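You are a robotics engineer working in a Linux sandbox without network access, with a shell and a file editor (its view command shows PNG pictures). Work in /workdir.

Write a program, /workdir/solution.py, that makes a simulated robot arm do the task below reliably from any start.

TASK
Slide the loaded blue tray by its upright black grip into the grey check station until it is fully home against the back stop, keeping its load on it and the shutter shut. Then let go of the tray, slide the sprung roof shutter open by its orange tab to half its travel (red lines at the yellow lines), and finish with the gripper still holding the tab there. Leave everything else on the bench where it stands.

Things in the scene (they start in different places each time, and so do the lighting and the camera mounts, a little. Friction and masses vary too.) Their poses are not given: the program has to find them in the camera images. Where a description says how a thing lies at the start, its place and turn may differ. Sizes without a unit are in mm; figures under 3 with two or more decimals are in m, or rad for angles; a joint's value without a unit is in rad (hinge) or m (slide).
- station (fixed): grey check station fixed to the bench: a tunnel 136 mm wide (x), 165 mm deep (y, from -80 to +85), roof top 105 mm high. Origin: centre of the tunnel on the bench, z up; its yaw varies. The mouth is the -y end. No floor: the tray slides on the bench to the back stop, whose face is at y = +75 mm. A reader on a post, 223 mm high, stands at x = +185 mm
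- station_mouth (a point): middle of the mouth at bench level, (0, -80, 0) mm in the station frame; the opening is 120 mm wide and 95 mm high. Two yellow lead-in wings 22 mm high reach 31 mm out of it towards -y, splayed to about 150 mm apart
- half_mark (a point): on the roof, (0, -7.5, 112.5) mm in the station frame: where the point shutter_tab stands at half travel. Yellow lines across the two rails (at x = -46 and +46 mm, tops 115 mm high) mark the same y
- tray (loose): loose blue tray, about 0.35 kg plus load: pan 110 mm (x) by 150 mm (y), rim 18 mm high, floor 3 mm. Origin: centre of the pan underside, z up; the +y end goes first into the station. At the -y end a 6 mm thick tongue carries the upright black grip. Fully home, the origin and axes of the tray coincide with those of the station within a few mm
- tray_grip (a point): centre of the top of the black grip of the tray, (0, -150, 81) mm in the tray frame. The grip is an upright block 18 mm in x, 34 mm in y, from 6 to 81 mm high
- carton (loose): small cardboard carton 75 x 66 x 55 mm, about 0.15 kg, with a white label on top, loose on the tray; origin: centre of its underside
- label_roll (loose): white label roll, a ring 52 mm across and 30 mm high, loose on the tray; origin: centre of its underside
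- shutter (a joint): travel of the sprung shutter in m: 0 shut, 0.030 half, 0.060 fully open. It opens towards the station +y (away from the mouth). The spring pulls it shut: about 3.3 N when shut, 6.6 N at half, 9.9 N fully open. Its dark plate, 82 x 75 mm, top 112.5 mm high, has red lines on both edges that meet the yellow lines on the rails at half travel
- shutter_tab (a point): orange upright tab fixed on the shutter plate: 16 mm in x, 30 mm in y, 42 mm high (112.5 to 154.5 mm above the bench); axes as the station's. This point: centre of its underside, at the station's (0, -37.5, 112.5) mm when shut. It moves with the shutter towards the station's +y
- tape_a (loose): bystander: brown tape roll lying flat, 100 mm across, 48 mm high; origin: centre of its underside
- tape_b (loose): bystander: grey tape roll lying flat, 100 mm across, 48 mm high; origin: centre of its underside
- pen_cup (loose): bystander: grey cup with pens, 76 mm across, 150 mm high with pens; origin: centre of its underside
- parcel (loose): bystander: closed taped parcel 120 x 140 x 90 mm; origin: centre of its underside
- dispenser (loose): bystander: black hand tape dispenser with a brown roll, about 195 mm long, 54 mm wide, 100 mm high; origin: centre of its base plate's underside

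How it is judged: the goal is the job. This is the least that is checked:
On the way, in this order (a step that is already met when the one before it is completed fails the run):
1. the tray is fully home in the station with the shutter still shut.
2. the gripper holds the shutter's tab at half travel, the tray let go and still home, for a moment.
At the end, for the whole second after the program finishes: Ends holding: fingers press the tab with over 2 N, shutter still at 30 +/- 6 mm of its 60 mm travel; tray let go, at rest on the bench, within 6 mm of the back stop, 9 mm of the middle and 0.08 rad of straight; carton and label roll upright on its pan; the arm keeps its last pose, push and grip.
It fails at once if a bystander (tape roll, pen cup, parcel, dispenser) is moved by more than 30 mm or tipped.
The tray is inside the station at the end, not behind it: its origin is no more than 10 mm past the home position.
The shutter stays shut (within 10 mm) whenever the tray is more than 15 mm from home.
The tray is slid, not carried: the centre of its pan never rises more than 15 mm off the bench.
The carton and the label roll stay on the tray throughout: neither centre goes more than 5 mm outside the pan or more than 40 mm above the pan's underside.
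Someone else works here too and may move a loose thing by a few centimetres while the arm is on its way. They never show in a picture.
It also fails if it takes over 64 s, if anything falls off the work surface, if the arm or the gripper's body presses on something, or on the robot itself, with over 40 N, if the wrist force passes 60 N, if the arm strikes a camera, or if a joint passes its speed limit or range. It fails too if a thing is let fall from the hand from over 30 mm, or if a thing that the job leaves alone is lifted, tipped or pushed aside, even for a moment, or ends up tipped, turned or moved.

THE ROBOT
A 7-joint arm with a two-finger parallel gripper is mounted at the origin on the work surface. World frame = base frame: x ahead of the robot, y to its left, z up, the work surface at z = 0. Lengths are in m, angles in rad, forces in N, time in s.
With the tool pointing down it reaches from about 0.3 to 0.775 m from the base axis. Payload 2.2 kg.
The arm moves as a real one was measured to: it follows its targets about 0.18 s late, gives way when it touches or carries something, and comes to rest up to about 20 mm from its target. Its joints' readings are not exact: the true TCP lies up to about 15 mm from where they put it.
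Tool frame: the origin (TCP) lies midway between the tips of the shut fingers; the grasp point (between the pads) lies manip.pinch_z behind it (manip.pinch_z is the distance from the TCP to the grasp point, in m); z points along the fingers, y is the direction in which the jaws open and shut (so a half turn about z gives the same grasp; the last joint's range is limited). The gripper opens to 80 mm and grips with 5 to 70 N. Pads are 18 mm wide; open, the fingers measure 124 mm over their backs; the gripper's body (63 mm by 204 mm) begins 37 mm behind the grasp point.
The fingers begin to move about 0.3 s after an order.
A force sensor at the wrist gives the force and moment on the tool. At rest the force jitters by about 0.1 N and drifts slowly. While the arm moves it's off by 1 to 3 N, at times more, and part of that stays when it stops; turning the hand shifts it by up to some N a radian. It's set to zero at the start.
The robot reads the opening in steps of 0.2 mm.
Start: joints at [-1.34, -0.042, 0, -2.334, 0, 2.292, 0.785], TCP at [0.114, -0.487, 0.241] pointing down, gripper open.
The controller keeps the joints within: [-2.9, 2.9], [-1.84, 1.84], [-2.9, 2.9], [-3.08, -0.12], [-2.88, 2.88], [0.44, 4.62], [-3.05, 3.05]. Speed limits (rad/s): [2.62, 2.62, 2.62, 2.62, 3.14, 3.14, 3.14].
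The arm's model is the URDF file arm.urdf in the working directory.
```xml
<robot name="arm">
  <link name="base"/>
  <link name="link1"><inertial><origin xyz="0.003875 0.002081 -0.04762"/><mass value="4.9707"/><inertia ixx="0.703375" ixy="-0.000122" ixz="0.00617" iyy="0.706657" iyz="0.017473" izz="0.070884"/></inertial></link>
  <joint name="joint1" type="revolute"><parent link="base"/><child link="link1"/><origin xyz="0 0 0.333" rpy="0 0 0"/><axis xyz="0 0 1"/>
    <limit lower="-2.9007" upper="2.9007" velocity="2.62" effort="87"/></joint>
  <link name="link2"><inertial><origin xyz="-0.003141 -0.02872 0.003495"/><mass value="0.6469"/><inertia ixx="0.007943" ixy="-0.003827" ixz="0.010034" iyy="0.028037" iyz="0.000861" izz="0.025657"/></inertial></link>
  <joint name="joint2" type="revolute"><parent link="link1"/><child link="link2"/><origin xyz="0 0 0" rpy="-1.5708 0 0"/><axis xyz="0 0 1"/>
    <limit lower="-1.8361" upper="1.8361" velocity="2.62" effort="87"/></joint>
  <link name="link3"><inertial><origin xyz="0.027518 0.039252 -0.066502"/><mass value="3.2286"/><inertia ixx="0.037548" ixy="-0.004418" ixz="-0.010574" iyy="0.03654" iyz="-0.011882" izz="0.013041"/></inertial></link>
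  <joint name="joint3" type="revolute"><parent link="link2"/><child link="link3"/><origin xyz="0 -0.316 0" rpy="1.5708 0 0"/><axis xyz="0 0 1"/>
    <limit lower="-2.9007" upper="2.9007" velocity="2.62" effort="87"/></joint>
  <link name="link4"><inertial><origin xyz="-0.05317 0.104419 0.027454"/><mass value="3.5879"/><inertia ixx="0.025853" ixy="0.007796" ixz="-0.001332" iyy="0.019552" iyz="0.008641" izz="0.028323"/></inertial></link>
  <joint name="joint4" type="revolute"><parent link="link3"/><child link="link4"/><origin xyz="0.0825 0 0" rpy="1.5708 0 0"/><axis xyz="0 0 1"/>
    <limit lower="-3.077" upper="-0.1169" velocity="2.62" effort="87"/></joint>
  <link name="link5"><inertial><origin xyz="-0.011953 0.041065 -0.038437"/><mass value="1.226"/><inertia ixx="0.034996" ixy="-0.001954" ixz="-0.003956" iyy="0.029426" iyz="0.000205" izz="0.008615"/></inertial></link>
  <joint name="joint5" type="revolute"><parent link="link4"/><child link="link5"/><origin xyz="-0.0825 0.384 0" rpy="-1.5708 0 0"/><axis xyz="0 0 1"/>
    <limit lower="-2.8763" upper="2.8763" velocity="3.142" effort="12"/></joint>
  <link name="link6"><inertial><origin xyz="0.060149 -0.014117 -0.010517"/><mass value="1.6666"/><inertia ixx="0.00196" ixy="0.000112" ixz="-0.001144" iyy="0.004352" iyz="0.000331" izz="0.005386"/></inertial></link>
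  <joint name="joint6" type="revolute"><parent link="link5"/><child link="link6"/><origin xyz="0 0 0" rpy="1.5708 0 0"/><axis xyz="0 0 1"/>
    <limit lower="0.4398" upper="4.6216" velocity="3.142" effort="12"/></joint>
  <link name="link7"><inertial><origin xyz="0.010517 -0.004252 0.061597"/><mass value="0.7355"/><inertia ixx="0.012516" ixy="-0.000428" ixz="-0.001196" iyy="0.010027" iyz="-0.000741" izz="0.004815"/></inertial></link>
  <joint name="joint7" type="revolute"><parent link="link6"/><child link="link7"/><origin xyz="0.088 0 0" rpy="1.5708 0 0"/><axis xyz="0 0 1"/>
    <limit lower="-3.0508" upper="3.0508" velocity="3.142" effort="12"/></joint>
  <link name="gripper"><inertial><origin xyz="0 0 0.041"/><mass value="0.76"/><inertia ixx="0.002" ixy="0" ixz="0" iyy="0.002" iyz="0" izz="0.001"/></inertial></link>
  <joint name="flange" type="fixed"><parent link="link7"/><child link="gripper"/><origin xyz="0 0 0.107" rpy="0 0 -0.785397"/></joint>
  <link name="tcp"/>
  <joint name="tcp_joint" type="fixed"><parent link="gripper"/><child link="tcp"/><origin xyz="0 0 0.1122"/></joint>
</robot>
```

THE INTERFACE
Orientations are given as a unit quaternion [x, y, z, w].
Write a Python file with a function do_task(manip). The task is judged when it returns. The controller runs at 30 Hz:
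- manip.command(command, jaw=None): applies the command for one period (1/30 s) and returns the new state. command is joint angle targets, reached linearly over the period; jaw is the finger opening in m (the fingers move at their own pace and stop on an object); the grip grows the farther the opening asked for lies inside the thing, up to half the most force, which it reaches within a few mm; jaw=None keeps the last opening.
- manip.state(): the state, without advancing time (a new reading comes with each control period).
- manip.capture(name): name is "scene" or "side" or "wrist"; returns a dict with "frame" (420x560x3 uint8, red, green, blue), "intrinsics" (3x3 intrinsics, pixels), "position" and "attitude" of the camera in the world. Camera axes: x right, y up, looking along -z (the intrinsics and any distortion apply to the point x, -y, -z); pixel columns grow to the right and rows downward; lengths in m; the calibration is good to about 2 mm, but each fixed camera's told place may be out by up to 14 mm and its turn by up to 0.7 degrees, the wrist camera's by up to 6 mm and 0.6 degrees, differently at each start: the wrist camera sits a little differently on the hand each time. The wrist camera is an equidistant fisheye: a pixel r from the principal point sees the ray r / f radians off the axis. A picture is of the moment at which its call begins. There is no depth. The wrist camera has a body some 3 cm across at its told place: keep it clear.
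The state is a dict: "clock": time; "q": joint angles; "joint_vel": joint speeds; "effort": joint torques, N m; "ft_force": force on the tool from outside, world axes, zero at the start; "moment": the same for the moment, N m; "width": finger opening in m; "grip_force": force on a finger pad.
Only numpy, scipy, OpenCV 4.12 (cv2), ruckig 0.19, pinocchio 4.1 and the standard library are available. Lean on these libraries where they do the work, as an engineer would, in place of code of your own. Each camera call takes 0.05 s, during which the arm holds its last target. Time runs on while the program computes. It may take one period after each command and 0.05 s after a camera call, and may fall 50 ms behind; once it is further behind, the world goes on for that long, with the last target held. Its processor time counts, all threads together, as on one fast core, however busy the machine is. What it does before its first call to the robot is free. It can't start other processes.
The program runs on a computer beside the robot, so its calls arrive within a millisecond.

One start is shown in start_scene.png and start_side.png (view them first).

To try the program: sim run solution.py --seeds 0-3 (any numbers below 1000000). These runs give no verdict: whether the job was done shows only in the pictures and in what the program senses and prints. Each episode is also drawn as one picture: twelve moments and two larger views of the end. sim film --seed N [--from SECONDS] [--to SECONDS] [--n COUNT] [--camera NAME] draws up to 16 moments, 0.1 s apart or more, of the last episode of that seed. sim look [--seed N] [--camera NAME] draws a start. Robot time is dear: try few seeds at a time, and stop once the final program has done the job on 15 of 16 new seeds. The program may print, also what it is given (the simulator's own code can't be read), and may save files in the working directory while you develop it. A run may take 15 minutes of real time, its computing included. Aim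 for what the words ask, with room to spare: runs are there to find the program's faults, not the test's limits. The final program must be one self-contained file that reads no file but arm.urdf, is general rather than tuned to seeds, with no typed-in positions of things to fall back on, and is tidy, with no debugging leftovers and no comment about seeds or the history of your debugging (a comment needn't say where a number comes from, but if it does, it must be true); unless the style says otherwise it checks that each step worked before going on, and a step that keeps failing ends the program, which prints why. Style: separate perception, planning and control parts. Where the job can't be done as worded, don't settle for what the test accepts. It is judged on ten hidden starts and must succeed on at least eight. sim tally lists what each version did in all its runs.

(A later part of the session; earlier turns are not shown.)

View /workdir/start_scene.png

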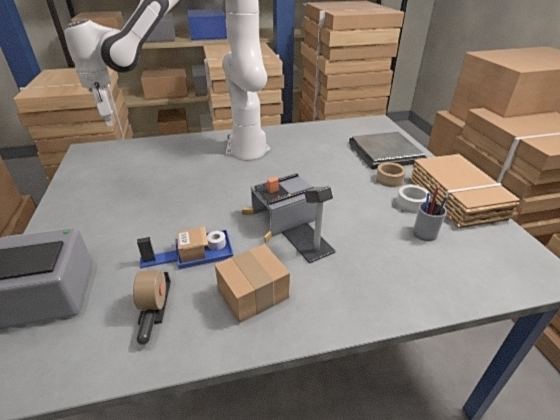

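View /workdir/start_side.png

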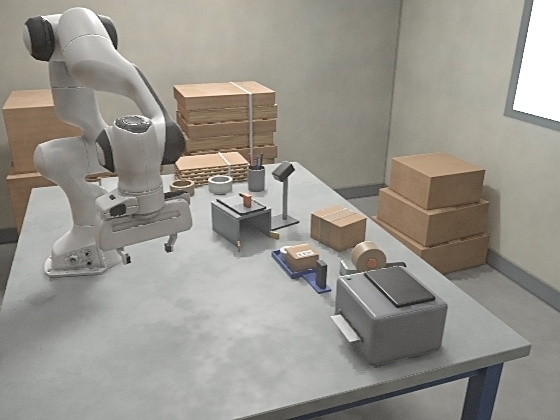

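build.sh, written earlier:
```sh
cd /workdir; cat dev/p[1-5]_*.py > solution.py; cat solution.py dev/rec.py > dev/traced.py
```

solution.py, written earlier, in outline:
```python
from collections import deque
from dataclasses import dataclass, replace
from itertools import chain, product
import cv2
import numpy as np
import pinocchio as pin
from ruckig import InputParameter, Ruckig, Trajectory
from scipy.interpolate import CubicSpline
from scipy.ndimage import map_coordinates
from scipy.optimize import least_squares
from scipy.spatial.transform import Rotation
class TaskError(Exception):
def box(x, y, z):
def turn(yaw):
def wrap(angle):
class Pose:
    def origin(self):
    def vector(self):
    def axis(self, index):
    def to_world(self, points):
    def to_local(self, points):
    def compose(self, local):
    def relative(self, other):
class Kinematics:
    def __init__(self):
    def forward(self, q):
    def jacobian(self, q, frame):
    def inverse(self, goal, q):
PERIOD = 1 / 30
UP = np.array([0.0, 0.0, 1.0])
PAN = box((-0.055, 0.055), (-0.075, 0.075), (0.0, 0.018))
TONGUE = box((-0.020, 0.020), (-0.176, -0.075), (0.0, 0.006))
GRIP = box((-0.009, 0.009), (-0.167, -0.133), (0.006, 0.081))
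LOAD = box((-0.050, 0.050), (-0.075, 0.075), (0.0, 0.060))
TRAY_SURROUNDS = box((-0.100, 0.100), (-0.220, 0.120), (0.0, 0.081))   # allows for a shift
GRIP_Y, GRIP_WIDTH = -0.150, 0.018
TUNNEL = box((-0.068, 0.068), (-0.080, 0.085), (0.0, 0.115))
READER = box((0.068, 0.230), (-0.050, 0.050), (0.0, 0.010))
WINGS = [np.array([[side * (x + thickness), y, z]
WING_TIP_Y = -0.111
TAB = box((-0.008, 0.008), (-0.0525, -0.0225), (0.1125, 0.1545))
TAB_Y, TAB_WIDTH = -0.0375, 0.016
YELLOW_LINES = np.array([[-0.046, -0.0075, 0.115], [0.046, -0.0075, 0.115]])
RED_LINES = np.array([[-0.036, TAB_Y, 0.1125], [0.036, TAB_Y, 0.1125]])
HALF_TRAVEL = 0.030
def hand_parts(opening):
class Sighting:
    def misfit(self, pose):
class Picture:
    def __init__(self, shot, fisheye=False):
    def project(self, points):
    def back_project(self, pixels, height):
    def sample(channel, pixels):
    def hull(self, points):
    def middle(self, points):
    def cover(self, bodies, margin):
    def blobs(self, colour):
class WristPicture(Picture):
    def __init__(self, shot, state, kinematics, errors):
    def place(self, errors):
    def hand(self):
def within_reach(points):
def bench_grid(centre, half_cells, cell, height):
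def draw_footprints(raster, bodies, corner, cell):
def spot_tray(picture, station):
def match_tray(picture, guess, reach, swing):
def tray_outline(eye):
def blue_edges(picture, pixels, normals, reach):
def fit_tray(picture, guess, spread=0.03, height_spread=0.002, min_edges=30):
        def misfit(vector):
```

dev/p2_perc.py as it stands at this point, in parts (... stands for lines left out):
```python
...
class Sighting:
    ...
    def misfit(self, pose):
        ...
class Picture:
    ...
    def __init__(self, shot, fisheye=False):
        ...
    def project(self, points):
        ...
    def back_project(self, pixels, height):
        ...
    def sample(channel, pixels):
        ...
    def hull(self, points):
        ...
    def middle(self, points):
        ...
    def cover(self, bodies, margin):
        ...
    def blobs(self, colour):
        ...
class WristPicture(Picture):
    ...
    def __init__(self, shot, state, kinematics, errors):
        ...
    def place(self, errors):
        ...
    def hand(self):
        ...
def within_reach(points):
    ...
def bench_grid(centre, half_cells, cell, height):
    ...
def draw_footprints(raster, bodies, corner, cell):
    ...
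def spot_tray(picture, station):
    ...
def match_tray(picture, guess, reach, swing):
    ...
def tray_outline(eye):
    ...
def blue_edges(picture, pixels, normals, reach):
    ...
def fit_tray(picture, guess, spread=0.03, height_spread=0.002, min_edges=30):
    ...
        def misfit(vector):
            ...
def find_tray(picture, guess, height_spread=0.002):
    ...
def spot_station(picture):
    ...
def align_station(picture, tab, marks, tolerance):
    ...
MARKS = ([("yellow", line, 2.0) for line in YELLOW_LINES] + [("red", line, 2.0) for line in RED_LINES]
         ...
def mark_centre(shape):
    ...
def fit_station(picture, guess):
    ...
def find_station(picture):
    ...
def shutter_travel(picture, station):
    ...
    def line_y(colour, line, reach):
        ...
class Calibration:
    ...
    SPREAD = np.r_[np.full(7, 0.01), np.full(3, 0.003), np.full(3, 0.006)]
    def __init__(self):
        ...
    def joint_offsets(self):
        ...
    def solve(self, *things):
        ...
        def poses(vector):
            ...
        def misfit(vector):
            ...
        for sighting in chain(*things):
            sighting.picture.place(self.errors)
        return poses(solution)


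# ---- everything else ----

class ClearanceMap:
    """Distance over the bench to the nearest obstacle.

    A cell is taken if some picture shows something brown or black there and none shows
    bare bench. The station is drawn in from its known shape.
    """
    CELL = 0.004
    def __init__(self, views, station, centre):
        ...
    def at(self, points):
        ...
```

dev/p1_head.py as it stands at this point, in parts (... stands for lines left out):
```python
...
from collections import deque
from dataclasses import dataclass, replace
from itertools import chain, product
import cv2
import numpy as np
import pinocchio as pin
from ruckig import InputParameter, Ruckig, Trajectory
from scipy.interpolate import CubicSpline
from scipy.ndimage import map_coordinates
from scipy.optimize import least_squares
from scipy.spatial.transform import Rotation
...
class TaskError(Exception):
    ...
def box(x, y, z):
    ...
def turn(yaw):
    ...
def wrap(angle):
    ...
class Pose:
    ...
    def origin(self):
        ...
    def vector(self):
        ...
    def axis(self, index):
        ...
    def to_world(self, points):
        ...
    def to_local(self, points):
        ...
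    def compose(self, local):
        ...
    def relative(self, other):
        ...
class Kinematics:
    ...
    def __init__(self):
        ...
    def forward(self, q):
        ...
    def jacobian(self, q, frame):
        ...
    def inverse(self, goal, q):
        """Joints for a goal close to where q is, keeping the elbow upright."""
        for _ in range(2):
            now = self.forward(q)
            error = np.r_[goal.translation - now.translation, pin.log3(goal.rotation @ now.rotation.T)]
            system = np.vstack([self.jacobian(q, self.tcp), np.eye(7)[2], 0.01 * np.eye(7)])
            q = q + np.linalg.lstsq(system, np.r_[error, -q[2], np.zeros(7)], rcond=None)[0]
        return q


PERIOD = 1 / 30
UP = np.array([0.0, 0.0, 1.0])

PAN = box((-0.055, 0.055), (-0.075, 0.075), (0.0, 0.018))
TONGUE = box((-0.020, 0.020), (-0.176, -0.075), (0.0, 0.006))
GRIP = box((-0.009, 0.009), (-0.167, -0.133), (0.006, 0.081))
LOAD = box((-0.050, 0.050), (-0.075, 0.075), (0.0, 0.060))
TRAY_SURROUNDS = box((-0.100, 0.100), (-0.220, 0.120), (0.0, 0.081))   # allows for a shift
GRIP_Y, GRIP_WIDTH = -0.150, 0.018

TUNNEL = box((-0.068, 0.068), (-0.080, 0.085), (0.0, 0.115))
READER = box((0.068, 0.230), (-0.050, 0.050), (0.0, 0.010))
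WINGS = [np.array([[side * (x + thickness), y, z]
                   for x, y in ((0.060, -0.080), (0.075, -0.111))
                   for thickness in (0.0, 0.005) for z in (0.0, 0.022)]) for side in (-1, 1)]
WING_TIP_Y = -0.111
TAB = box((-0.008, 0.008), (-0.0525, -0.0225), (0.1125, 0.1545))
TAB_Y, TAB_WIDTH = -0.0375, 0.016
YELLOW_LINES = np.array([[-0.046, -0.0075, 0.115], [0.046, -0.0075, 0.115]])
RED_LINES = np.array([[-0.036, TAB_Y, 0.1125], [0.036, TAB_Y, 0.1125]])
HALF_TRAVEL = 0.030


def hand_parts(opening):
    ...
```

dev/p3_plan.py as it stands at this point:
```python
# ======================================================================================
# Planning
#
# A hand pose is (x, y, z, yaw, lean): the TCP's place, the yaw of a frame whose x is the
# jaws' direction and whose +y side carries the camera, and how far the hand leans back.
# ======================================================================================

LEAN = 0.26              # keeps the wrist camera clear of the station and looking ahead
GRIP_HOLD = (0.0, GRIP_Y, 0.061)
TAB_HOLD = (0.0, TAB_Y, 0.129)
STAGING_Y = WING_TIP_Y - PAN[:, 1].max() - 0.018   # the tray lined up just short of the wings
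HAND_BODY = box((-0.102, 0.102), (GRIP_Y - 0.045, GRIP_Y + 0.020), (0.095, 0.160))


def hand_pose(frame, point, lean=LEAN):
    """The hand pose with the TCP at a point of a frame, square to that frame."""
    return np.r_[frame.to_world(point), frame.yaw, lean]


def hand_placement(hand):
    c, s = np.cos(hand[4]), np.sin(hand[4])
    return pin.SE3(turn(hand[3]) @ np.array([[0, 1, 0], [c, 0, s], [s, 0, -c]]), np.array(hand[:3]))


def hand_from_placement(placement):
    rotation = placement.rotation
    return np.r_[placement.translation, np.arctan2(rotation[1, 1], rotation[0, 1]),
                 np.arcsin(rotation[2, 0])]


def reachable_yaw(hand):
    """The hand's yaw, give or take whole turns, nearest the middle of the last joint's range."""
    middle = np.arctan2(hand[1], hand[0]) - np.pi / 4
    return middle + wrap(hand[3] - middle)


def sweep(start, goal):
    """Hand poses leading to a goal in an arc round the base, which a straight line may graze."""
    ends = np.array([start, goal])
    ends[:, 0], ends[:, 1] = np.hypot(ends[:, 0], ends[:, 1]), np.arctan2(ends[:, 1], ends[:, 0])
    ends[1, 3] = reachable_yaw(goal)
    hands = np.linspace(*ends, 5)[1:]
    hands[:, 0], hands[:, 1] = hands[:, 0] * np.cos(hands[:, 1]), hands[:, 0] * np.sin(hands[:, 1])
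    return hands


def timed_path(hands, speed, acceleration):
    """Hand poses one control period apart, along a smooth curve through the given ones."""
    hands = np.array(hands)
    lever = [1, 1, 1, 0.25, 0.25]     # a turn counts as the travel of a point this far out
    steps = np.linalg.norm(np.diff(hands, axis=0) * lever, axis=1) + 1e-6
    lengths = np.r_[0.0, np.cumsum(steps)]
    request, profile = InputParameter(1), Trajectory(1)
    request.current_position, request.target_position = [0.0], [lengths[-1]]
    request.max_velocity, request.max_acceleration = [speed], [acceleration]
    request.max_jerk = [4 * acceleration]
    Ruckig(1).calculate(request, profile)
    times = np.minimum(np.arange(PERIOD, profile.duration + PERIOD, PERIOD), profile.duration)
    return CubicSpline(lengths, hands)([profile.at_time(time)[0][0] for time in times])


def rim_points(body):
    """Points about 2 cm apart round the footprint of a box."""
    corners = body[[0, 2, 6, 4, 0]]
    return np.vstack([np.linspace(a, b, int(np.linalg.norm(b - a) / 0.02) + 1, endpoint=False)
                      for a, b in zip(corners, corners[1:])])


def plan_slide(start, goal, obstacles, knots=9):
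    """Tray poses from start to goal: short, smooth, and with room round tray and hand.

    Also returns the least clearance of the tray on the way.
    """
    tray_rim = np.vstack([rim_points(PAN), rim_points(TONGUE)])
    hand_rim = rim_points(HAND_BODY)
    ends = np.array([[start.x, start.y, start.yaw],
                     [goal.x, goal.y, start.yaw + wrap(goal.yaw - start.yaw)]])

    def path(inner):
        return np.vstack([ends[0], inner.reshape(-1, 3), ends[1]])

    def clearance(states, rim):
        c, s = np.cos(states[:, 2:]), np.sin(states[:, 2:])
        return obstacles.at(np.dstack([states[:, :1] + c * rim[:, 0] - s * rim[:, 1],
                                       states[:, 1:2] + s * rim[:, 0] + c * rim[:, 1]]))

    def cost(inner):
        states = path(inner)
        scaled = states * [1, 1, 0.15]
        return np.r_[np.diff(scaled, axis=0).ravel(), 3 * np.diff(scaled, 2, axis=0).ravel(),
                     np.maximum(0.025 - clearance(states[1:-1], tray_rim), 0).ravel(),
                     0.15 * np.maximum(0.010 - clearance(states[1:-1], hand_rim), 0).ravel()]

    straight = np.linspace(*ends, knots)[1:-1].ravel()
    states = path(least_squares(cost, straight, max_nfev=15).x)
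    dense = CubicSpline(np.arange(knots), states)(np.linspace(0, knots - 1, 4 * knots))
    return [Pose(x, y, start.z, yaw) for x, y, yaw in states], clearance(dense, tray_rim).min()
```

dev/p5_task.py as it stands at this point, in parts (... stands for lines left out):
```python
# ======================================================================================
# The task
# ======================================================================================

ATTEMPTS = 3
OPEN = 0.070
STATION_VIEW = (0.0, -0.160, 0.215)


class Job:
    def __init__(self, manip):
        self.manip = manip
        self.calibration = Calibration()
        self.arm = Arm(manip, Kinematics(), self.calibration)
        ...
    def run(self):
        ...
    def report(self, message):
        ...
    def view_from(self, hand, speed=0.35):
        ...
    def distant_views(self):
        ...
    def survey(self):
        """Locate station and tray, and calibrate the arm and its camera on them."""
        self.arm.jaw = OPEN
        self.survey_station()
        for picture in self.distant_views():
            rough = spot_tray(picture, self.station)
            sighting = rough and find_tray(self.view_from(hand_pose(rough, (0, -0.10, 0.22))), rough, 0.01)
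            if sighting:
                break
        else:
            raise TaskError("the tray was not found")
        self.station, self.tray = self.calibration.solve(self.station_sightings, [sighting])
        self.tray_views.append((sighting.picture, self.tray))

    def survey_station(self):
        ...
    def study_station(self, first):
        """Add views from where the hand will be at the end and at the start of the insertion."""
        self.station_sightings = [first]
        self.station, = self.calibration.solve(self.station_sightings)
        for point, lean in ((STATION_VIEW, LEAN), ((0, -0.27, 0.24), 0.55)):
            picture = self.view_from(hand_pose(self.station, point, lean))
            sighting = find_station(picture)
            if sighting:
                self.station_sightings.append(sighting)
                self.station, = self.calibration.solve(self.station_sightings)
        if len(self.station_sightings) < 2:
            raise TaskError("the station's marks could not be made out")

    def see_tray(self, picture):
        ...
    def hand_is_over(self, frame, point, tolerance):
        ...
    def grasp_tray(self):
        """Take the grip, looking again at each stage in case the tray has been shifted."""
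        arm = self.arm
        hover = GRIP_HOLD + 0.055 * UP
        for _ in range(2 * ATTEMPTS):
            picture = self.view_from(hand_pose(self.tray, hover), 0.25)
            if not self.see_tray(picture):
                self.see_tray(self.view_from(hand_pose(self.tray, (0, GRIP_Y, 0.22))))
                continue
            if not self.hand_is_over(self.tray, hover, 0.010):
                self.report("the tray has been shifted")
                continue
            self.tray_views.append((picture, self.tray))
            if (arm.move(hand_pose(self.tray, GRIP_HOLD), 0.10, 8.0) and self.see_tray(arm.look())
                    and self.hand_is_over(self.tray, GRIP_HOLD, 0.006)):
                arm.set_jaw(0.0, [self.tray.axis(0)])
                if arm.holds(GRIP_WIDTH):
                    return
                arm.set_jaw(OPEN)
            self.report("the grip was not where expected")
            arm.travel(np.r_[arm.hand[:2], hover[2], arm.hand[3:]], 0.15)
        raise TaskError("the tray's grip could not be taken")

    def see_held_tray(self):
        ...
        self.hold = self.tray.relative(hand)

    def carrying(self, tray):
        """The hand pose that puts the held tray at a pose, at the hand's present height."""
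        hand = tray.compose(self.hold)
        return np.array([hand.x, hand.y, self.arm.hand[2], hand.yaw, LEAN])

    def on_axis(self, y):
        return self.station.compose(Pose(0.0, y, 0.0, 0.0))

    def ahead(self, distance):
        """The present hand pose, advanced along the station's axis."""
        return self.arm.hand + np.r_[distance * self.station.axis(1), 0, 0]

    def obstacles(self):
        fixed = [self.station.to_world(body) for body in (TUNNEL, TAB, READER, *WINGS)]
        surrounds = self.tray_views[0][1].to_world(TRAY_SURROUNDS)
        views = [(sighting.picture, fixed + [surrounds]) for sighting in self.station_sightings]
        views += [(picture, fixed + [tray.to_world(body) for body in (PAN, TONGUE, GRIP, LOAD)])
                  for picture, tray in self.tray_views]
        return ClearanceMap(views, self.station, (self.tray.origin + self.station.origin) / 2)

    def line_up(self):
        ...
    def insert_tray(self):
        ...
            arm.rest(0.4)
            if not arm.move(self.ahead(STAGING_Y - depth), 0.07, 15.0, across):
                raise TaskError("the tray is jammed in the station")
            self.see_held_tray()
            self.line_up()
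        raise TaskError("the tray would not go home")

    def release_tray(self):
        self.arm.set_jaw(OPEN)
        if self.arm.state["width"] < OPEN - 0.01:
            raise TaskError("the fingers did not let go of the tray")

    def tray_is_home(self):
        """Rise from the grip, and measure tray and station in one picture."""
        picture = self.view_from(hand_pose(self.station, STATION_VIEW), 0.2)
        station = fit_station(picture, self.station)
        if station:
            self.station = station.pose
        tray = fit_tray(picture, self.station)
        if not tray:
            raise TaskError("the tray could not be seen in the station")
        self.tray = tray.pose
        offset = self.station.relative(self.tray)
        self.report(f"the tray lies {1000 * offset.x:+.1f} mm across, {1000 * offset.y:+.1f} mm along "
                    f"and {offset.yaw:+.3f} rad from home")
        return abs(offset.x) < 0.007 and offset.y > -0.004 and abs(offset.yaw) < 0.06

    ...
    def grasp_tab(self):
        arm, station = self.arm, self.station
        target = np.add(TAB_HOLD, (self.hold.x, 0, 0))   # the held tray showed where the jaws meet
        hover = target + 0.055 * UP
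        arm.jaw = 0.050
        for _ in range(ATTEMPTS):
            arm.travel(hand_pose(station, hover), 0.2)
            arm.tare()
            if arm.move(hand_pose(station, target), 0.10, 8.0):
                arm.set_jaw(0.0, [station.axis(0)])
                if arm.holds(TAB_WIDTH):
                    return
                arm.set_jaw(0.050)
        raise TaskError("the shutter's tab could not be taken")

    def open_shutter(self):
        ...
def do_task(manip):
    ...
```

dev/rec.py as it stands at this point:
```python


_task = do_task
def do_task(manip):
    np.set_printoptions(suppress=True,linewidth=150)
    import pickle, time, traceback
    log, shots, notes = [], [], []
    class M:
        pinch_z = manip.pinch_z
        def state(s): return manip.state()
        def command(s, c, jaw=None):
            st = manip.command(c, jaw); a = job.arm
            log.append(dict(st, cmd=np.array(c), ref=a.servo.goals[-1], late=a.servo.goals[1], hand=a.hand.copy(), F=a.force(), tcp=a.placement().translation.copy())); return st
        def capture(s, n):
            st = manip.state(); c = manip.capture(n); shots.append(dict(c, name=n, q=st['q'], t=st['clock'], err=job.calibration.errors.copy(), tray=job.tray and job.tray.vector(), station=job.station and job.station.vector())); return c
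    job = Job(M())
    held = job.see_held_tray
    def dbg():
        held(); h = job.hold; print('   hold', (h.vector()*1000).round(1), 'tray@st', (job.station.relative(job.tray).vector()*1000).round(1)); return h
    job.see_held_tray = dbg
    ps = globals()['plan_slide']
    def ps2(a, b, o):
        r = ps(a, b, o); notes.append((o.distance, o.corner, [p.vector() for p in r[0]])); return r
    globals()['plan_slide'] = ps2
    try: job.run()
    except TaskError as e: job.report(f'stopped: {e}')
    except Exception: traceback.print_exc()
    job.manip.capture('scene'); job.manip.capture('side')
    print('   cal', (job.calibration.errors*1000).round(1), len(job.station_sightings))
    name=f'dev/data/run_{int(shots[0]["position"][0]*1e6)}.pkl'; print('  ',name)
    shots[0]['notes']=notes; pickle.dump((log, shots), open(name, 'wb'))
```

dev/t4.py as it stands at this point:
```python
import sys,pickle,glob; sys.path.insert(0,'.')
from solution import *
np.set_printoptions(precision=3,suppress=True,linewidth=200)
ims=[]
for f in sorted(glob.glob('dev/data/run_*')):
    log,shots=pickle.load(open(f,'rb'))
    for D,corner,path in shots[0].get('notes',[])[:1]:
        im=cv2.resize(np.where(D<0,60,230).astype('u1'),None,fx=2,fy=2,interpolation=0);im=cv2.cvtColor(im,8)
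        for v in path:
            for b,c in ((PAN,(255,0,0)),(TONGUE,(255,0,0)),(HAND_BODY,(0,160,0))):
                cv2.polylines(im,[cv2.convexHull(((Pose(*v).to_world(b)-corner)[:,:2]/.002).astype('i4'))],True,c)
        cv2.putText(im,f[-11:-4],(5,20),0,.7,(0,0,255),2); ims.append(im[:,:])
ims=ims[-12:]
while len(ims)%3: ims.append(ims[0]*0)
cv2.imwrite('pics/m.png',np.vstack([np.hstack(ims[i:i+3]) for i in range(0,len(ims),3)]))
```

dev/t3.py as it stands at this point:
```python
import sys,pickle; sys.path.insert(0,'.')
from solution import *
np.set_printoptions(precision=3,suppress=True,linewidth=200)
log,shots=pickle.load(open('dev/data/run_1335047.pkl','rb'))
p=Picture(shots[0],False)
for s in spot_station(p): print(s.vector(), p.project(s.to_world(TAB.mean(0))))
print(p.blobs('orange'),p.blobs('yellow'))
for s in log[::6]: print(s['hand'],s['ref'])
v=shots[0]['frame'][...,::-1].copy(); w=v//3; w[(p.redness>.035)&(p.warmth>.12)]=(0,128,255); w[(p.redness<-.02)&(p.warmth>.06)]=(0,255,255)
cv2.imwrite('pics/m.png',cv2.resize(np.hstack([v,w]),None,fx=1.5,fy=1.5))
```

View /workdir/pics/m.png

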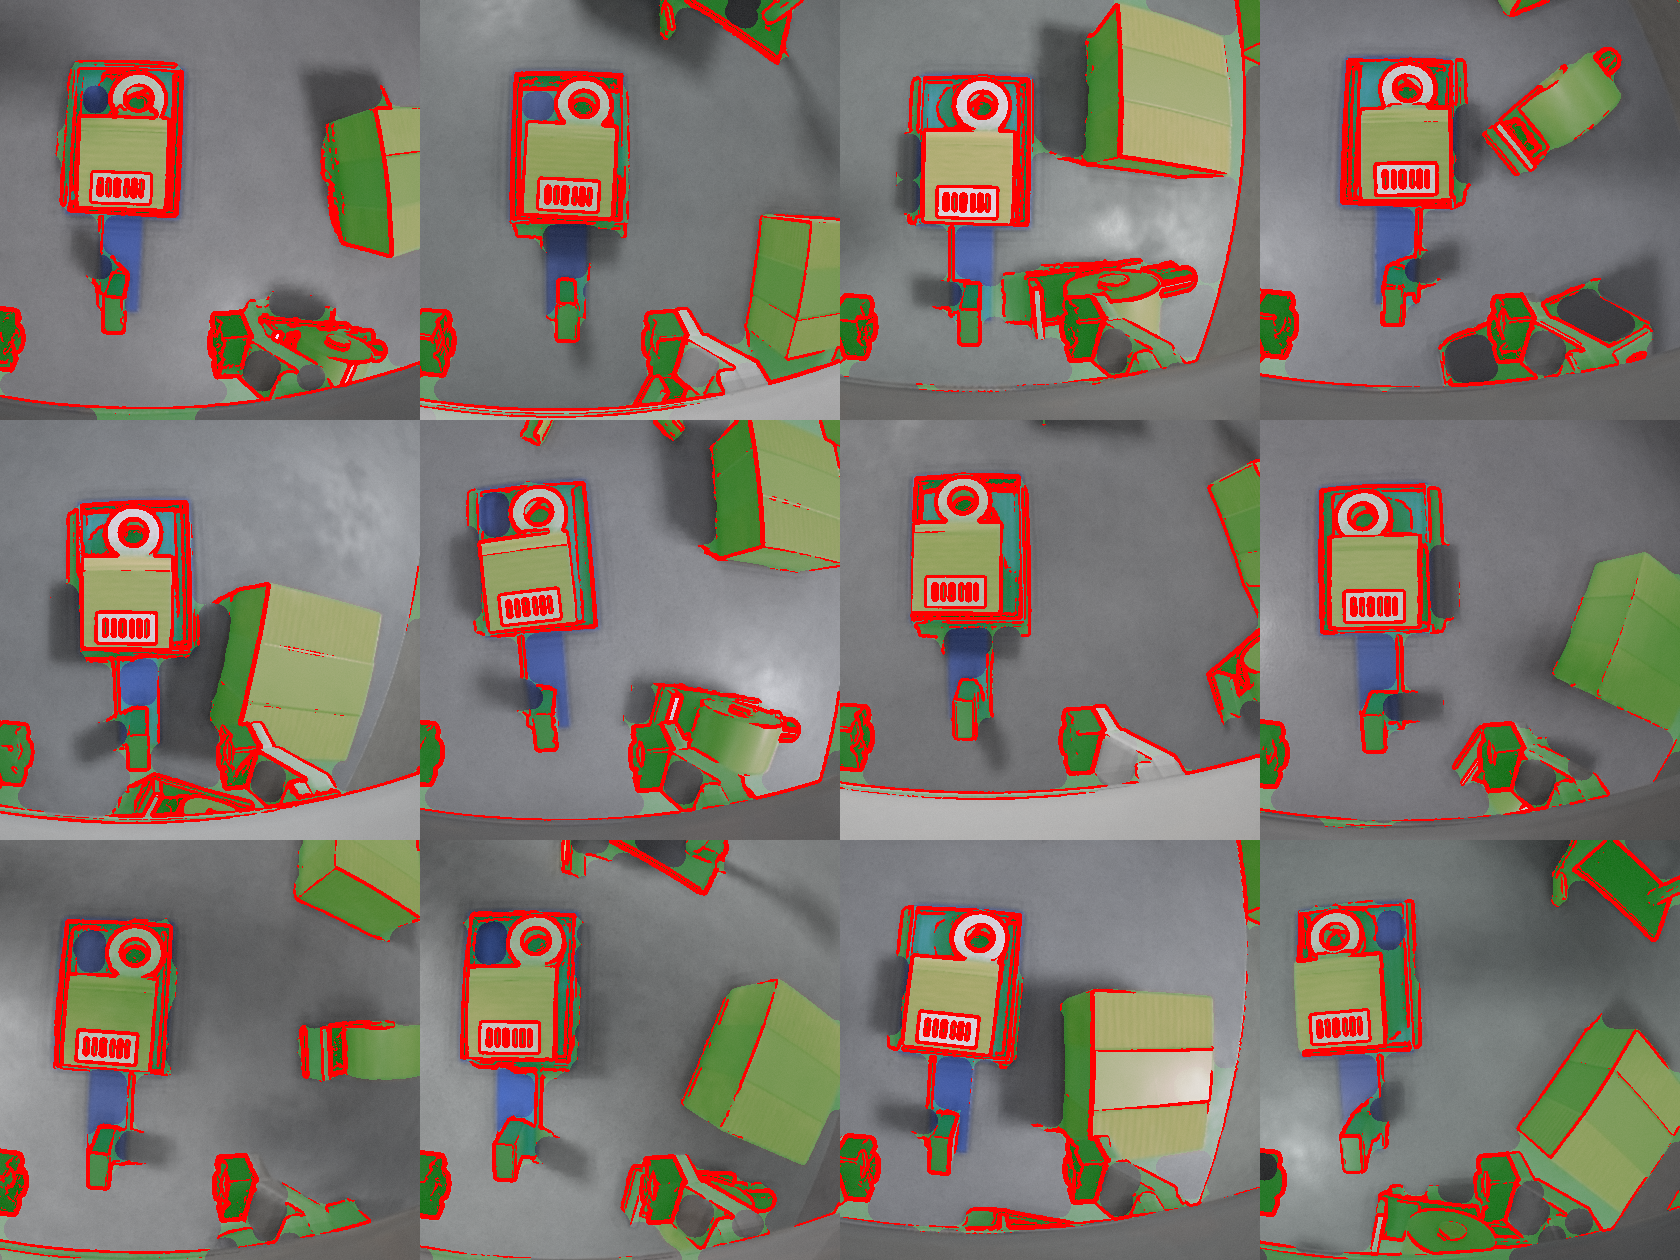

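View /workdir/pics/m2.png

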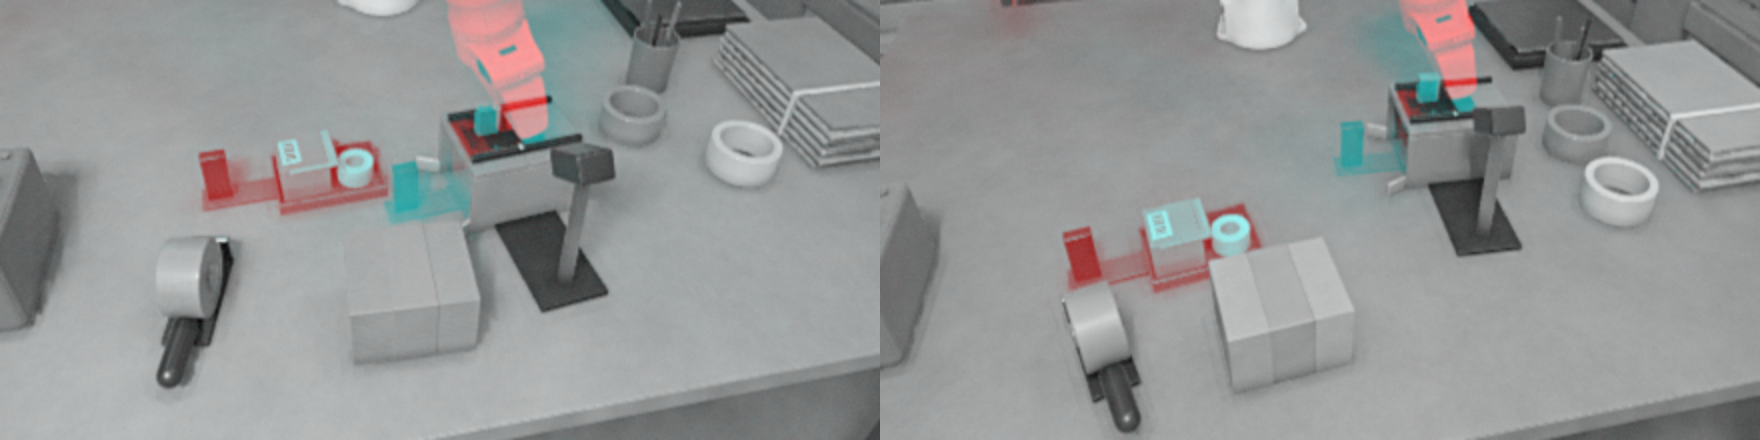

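```bash
cd /workdir; python3 - <<'E'
p=open('dev/p2_perc.py').read()
a=p.index("class ClearanceMap")
p=p[:a]+'''def sort_pixels(picture, hidden):
    """Masks of the pixels that show a bystander and of those that show bare bench.

    A bystander is brown, together with whatever black or sharp-edged parts adjoin the brown.
    """
    slope = np.hypot(*np.gradient(cv2.GaussianBlur(np.log(picture.shade + 0.1), (0, 0), 0.8)))
    brown = (picture.warmth > 0.05) & ~hidden
    marked = (brown | (slope > 0.055) | (picture.shade < 0.33)) & ~hidden
    solid = cv2.morphologyEx(marked.astype(np.uint8), cv2.MORPH_CLOSE,
                             cv2.getStructuringElement(cv2.MORPH_ELLIPSE, (21, 21)))
    count, labels = cv2.connectedComponents(solid)
    brown_area = np.bincount(labels[brown], minlength=count)
    return (brown_area[labels] > 100) & ~hidden, (solid == 0) & ~hidden


def map_bystanders(views, centre):
    """The bench cells where some picture shows a bystander and none shows bare bench.

    views: pairs of a wrist picture and the known bodies that hide the bench in it.
    """
    grid = bench_grid(centre, 180, BenchMap.CELL, 0.0)
    taken, bare = np.zeros((2,) + grid.shape[:2], bool)
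    for picture, bodies in views:
        pixels = picture.project(grid)
        masks = sort_pixels(picture, picture.cover(bodies + picture.hand(), 6) > 0)
        for cells, mask in zip((taken, bare), masks):
            cells |= picture.sample(mask.astype(np.float32), pixels) > 0.5
    raster = cv2.morphologyEx((taken & ~bare).astype(np.uint8), cv2.MORPH_OPEN, np.ones((3, 3)))
    return BenchMap(raster, grid[0, 0])


class BenchMap:
    """Taken cells of the bench, and the signed distance to the nearest of them."""
    CELL = 0.003

    def __init__(self, raster, corner):
        self.raster, self.corner = raster, corner
        outside, inside = (cv2.distanceTransform(mask, cv2.DIST_L2, cv2.DIST_MASK_PRECISE)
                           for mask in (1 - raster, raster))
        self.distance = np.clip(outside - inside, -1000, 1000).astype(float) * self.CELL

    def including(self, bodies):
        return BenchMap(draw_footprints(self.raster.copy(), bodies, self.corner, self.CELL), self.corner)

    def clearance(self, points):
        cells = (points[..., :2] - self.corner[:2]) / self.CELL
        return map_coordinates(self.distance, [cells[..., 1], cells[..., 0]], order=1, mode="nearest")


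'''
open('dev/p2_perc.py','w').write(p)

h=open('dev/p1_head.py').read()
h=h.replace("WING_TIP_Y = -0.111\n","WING_TIP_Y = -0.111\nLANE_Y, LANE_HALF_WIDTH = (-0.135, WING_TIP_Y, -0.080), (0.100, 0.075, 0.060)   # the way in\n").replace("GRIP_Y, GRIP_WIDTH = -0.150, 0.018","GRIP_Y, GRIP_WIDTH, NOSE_Y = -0.150, 0.018, 0.075")
open('dev/p1_head.py','w').write(h)

p=open('dev/p3_plan.py').read()
a=p.index("LEAN = 0.26"); b=p.index("def hand_pose")
p=p[:a]+'''LEAN = 0.20              # keeps the wrist camera clear of the station and looking ahead
GRIP_HOLD = (0.0, GRIP_Y, 0.065)                   # high, so that the hand passes over bystanders
TAB_HOLD = (0.0, TAB_Y, 0.129)
STAGING_Y = WING_TIP_Y - NOSE_Y - 0.018            # the tray just short of the wings
NEARLY_HOME_Y = -0.014

# The hand holding the tray, in the tray's frame.
FINGERS = box((-0.031, 0.031), (GRIP_Y - 0.018, GRIP_Y + 0.010), (0.060, 0.105))
HAND_BODY = box((-0.102, 0.102), (GRIP_Y - 0.045, GRIP_Y + 0.020), (0.105, 0.160))


'''+p[b:]
a=p.index("def rim_points")
p=p[:a]+'''def rim_points(*bodies, spacing=0.008):
    """Points round the footprints of boxes."""
    return np.vstack([np.linspace(body[a, :2], body[b, :2], endpoint=False,
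                                  num=int(np.linalg.norm(body[b] - body[a]) / spacing) + 1)
                      for body in bodies for a, b in ((0, 2), (2, 6), (6, 4), (4, 0))])


def placed(points, states):
    """Flat points moved to each of several (x, y, yaw) states."""
    c, s = np.cos(states[:, 2:]), np.sin(states[:, 2:])
    return np.dstack([states[:, :1] + c * points[:, 0] - s * points[:, 1],
                      states[:, 1:2] + s * points[:, 0] + c * points[:, 1]])


def shortfall(room, wanted):
    return np.maximum(wanted - room, 0).ravel()


def plan_entry(station, bystanders, knots=20):
    """Tray poses from just short of the wings to nearly home, and their least clearance.

    The way in is straight unless a bystander stands in line with the mouth. Then the tray
    noses in at an angle and straightens as it goes.
    """
    tray_rim, pan_rim = rim_points(PAN, TONGUE, FINGERS), rim_points(PAN, spacing=0.004)
    nose_y = np.linspace(STAGING_Y, NEARLY_HOME_Y, knots) + NOSE_Y

    def layout(free):
        """From the nose's sideways offset and the yaw at each knot: states, and room to spare."""
        nose_x, yaw = np.vstack([free.reshape(-1, 2), [0, 0]]).T
        local = np.c_[nose_x + NOSE_Y * np.sin(yaw), nose_y - NOSE_Y * np.cos(yaw), yaw]
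        x, y = np.moveaxis(placed(pan_rim, local), -1, 0)
        lane = np.interp(y, LANE_Y, LANE_HALF_WIDTH, left=1.0)
        walls = np.c_[(lane - x).min(axis=1), (lane + x).min(axis=1)]
        states = np.c_[station.to_world(local * [1, 1, 0])[:, :2], station.yaw + yaw]
        return states, walls, bystanders.clearance(placed(tray_rim, states)).min(axis=1)

    def cost(free):
        _, walls, room = layout(free)
        sway = np.vstack([free.reshape(-1, 2), [0, 0]]) * [1, 0.15]
        return np.r_[0.05 * sway.ravel(), np.diff(sway, 2, axis=0).ravel(),
                     6 * shortfall(walls, 0.002), 2 * shortfall(room, 0.015)]

    best = np.zeros(2 * (knots - 1))
    if cost(best).any():
        starts = [np.linspace([0, yaw], [0, 0], knots - 1).ravel() for yaw in (-0.3, 0.0, 0.3)]
        best = min((least_squares(cost, start, x_scale=np.tile([1, 6], knots - 1), max_nfev=30)
                    for start in starts), key=lambda fit: fit.cost).x
    states, _, room = layout(best)
    return [Pose(x, y, station.z, yaw) for x, y, yaw in states], room.min()


def plan_slide(start, goal, obstacles, knots=9):
    """Tray poses from start to goal, and their least clearance.

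    The path is short and smooth, with room round the tray and, if it can be had, the hand.
    """
    tray_rim, hand_rim = rim_points(PAN, TONGUE, FINGERS), rim_points(HAND_BODY, spacing=0.02)
    ends = np.array([[start.x, start.y, start.yaw],
                     [goal.x, goal.y, start.yaw + wrap(goal.yaw - start.yaw)]])

    def path(inner):
        return np.vstack([ends[0], inner.reshape(-1, 3), ends[1]])

    def room(rim, states):
        return obstacles.clearance(placed(rim, states))

    wanted = np.clip(np.linspace(*room(tray_rim, ends).min(axis=1), knots)[1:-1, None], 0.012, 0.025)

    def cost(inner):
        states = path(inner)
        scaled = states * [1, 1, 0.15]
        return np.r_[np.diff(scaled, axis=0).ravel(), 3 * np.diff(scaled, 2, axis=0).ravel(),
                     shortfall(room(tray_rim, states[1:-1]), wanted),
                     0.1 * shortfall(room(hand_rim, states[1:-1]), 0.010)]

    states = path(least_squares(cost, np.linspace(*ends, knots)[1:-1].ravel(), max_nfev=15).x)
    dense = CubicSpline(np.arange(knots), states)(np.linspace(0.5, knots - 1, 4 * knots))
    return [Pose(x, y, start.z, yaw) for x, y, yaw in states], room(tray_rim, dense).min()


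'''
open('dev/p3_plan.py','w').write(p)

t=open('dev/p5_task.py').read()
t=t.replace("OPEN = 0.070\nSTATION_VIEW = (0.0, -0.160, 0.215)","OPEN = 0.050\nSTATION_VIEW = (0.0, -0.160, 0.215), 0.26     # the TCP in the station's frame, and the lean")
t=t.replace("((STATION_VIEW, LEAN), ((0","(STATION_VIEW, ((0").replace("hand_pose(self.station, STATION_VIEW)","hand_pose(self.station, *STATION_VIEW)").replace("        arm.jaw = 0.050\n","").replace("arm.set_jaw(0.050)","arm.set_jaw(OPEN)")
t=t.replace("hand_pose(rough, (0, -0.10, 0.22))","hand_pose(rough, TRAY_VIEW)").replace("hand_pose(self.tray, (0, GRIP_Y, 0.22))","hand_pose(self.tray, TRAY_VIEW)").replace("\nSTATION_VIEW =","\nTRAY_VIEW = (0.0, -0.110, 0.230)\nSTATION_VIEW =")
a=t.index("    def on_axis"); b=t.index("    def ahead"); t=t[:a]+t[b:]
a=t.index("    def obstacles"); b=t.index("    def release_tray")
t=t[:a]+'''    def depth(self, tray):
        """How far along the station's axis a tray pose lies; zero is home."""
        return self.station.relative(tray).y

    def bystanders(self):
        fixed = [self.station.to_world(body) for body in (TUNNEL, TAB, READER, *WINGS)]
        surrounds = self.tray_views[0][1].to_world(TRAY_SURROUNDS)
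        views = [(sighting.picture, fixed + [surrounds]) for sighting in self.station_sightings]
        views += [(picture, fixed + [tray.to_world(body) for body in (PAN, TONGUE, GRIP, LOAD)])
                  for picture, tray in self.tray_views]
        return map_bystanders(views, (self.tray.origin + self.station.origin) / 2)

    def line_up(self, staging, bystanders):
        """Slide the tray to its staging pose in front of the mouth."""
        obstacles = bystanders.including([self.station.to_world(body) for body in (TUNNEL, READER, *WINGS)])
        path, clearance = plan_slide(self.tray, staging, obstacles)
        if clearance < 0:
            raise TaskError("there is no clear way to the station")
        self.report(f"sliding the tray to the mouth, {1000 * clearance:.0f} mm clear of other things")
        speed = 0.10 if clearance > 0.015 else 0.05
        for _ in range(ATTEMPTS + 1):
            if not self.arm.move([self.carrying(pose) for pose in path[1:]], speed, 12.0, [UP]):
                raise TaskError("the tray met something on its way to the station")
            self.see_held_tray()
            offset = staging.relative(self.tray)
            if abs(offset.to_world((0, NOSE_Y, 0))[0]) < 0.003 and abs(offset.yaw) < 0.025:
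                return
            path = [self.tray, staging]
        raise TaskError("the tray would not line up with the mouth")

    def push_home(self, entry, speed):
        """Follow the way in and creep on until the push is resisted; returns the depth reached."""
        arm, start = self.arm, self.depth(self.tray)
        across = [self.station.axis(0), UP]
        way = [self.carrying(pose) for pose in entry if self.depth(pose) > start + 0.005]
        if not way or arm.move(way, speed, 12.0, across):
            if arm.move(self.ahead(0.040), 0.014, 8.0, across):
                raise TaskError("the back stop was not felt")
        return self.station.to_local(arm.placement().translation)[1] - self.hold.y

    def insert_tray(self):
        """Take the held tray in until it is felt to meet the back stop."""
        arm = self.arm
        across = [self.station.axis(0), UP]
        self.see_held_tray()
        bystanders = self.bystanders()
        entry, clearance = plan_entry(self.station, bystanders)
        if clearance < 0:
            raise TaskError("a bystander blocks the way into the station")
        speed = 0.07 if clearance >= 0.015 else 0.03
        for _ in range(ATTEMPTS):
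            if self.depth(self.tray) < TUNNEL[:, 1].min() - NOSE_Y:     # not yet in the tunnel
                self.line_up(entry[0], bystanders)
            depth = self.push_home(entry, speed)
            if depth > -0.006:
                arm.move(self.ahead(0.002), 0.02, 15.0, across)         # lean on the stop until let go
                self.report(f"the tray met the back stop {1000 * depth:+.1f} mm from where expected")
                return
            self.report(f"the tray stuck {-1000 * depth:.0f} mm short of home")
            arm.rest(0.4)
            back = [pose for pose in entry[:0:-1] if self.depth(pose) < depth - 0.02] + entry[:1]
            if not arm.move([self.carrying(pose) for pose in back], speed, 15.0, across):
                raise TaskError("the tray is jammed in the station")
            self.see_held_tray()
        raise TaskError("the tray would not go home")

'''+t[b:]
open('dev/p5_task.py','w').write(t)
r=open('dev/rec.py').read()
a=r.index("    ps = globals()"); b=r.index("    try: job.run()")
r=r[:a]+r[b:]
open('dev/rec.py','w').write(r)
E
sh dev/build.sh
cat > dev/t12.py <<'E'
import sys,pickle,glob,time; sys.path.insert(0,'.')
from solution import *
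from types import SimpleNamespace as NS
k=Kinematics();ims=[]
for f in sorted(glob.glob('dev/data/run_*')):
    if len(sys.argv)>1 and f[-11:-4] not in sys.argv[1:]: continue
    log,shots=pickle.load(open(f,'rb'))
    W=[c for c in shots if c['name']=='wrist'];P=[WristPicture(c,dict(q=c['q'],width=min(log,key=lambda l:abs(l['clock']-c['t']))['width']),k,shots[-1]['err']) for c in W[:5]]
    st=Pose(*W[5]['station']);tr=Pose(*W[6]['tray'])
    j=NS(station=st,tray=tr,station_sightings=[NS(picture=p) for p in P[:3]],tray_views=[(p,tr) for p in P[3:]])
    t=time.time();b=Job.bystanders(j);t1=time.time();e,c1=plan_entry(st,b);t2=time.time();o=b.including([st.to_world(x) for x in (TUNNEL,READER,*WINGS)]);s,c2=plan_slide(tr,e[0],o)
    L=np.array([st.relative(x).vector()[[0,1,3]] for x in e]);x,y=np.moveaxis(placed(rim_points(PAN,spacing=.001),L),-1,0)
    print(f[-11:-4],'entry %.1f slide %.1f wall %.1f yaw %.2f'%(c1*1e3,c2*1e3,(np.interp(y,LANE_Y,LANE_HALF_WIDTH,left=1)-abs(x)).min()*1e3,L[0,2]),'t %.2f %.2f %.2f'%(t1-t,t2-t1,time.time()-t2))
    im=cv2.cvtColor(cv2.resize(np.where(o.distance<0,60,230).astype('u1'),None,fx=2,fy=2,interpolation=0),8)
    for path,col in ((s,(255,0,0)),(e[::2],(0,0,255))):
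        for v in path:
            for bb in (PAN,TONGUE,FINGERS): cv2.polylines(im,[cv2.convexHull(((v.to_world(bb)-b.corner)[:,:2]/.0015+1).astype('i4'))],True,col)
    im=im[60:600,190:600].copy();cv2.putText(im,f[-11:-4],(5,20),0,.7,(0,0,255),2); ims.append(im)
while len(ims)%5: ims.append(ims[0]*0)
cv2.imwrite('pics/m.png',np.vstack([np.hstack(ims[i:i+5]) for i in range(0,len(ims),5)]))
E
python3 dev/t12.py
```

View /workdir/pics/m.png

```text
1326330 entry 92.8 slide 26.3 wall 5.0 yaw 0.00 t 0.16 0.00 0.02
1326947 entry 81.7 slide 25.4 wall 5.0 yaw 0.00 t 0.16 0.00 0.02
1332551 entry 107.2 slide 26.7 wall 5.0 yaw 0.00 t 0.16 0.00 0.04
1333583 entry 155.2 slide 26.3 wall 5.0 yaw 0.00 t 0.15 0.00 0.01
1335047 entry 142.9 slide 27.2 wall 5.0 yaw 0.00 t 0.11 0.00 0.02
1336959 entry 25.9 slide 23.2 wall 5.0 yaw 0.00 t 0.09 0.00 0.04
1337096 entry 139.9 slide 27.1 wall 5.0 yaw 0.00 t 0.11 0.00 0.01
1337197 entry 62.1 slide 27.2 wall 5.0 yaw 0.00 t 0.13 0.00 0.01
1337413 entry 15.6 slide 15.6 wall 5.0 yaw 0.00 t 0.11 0.00 0.02
1340046 entry 184.4 slide 23.5 wall 5.0 yaw 0.00 t 0.10 0.00 0.02
1348379 entry 89.2 slide 27.7 wall 5.0 yaw 0.00 t 0.16 0.00 0.01
1353617 entry 122.1 slide 26.3 wall 5.0 yaw 0.00 t 0.10 0.00 0.01
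1355642 entry -13.0 slide 0.3 wall -4.7 yaw -0.64 t 0.10 0.80 0.03
```

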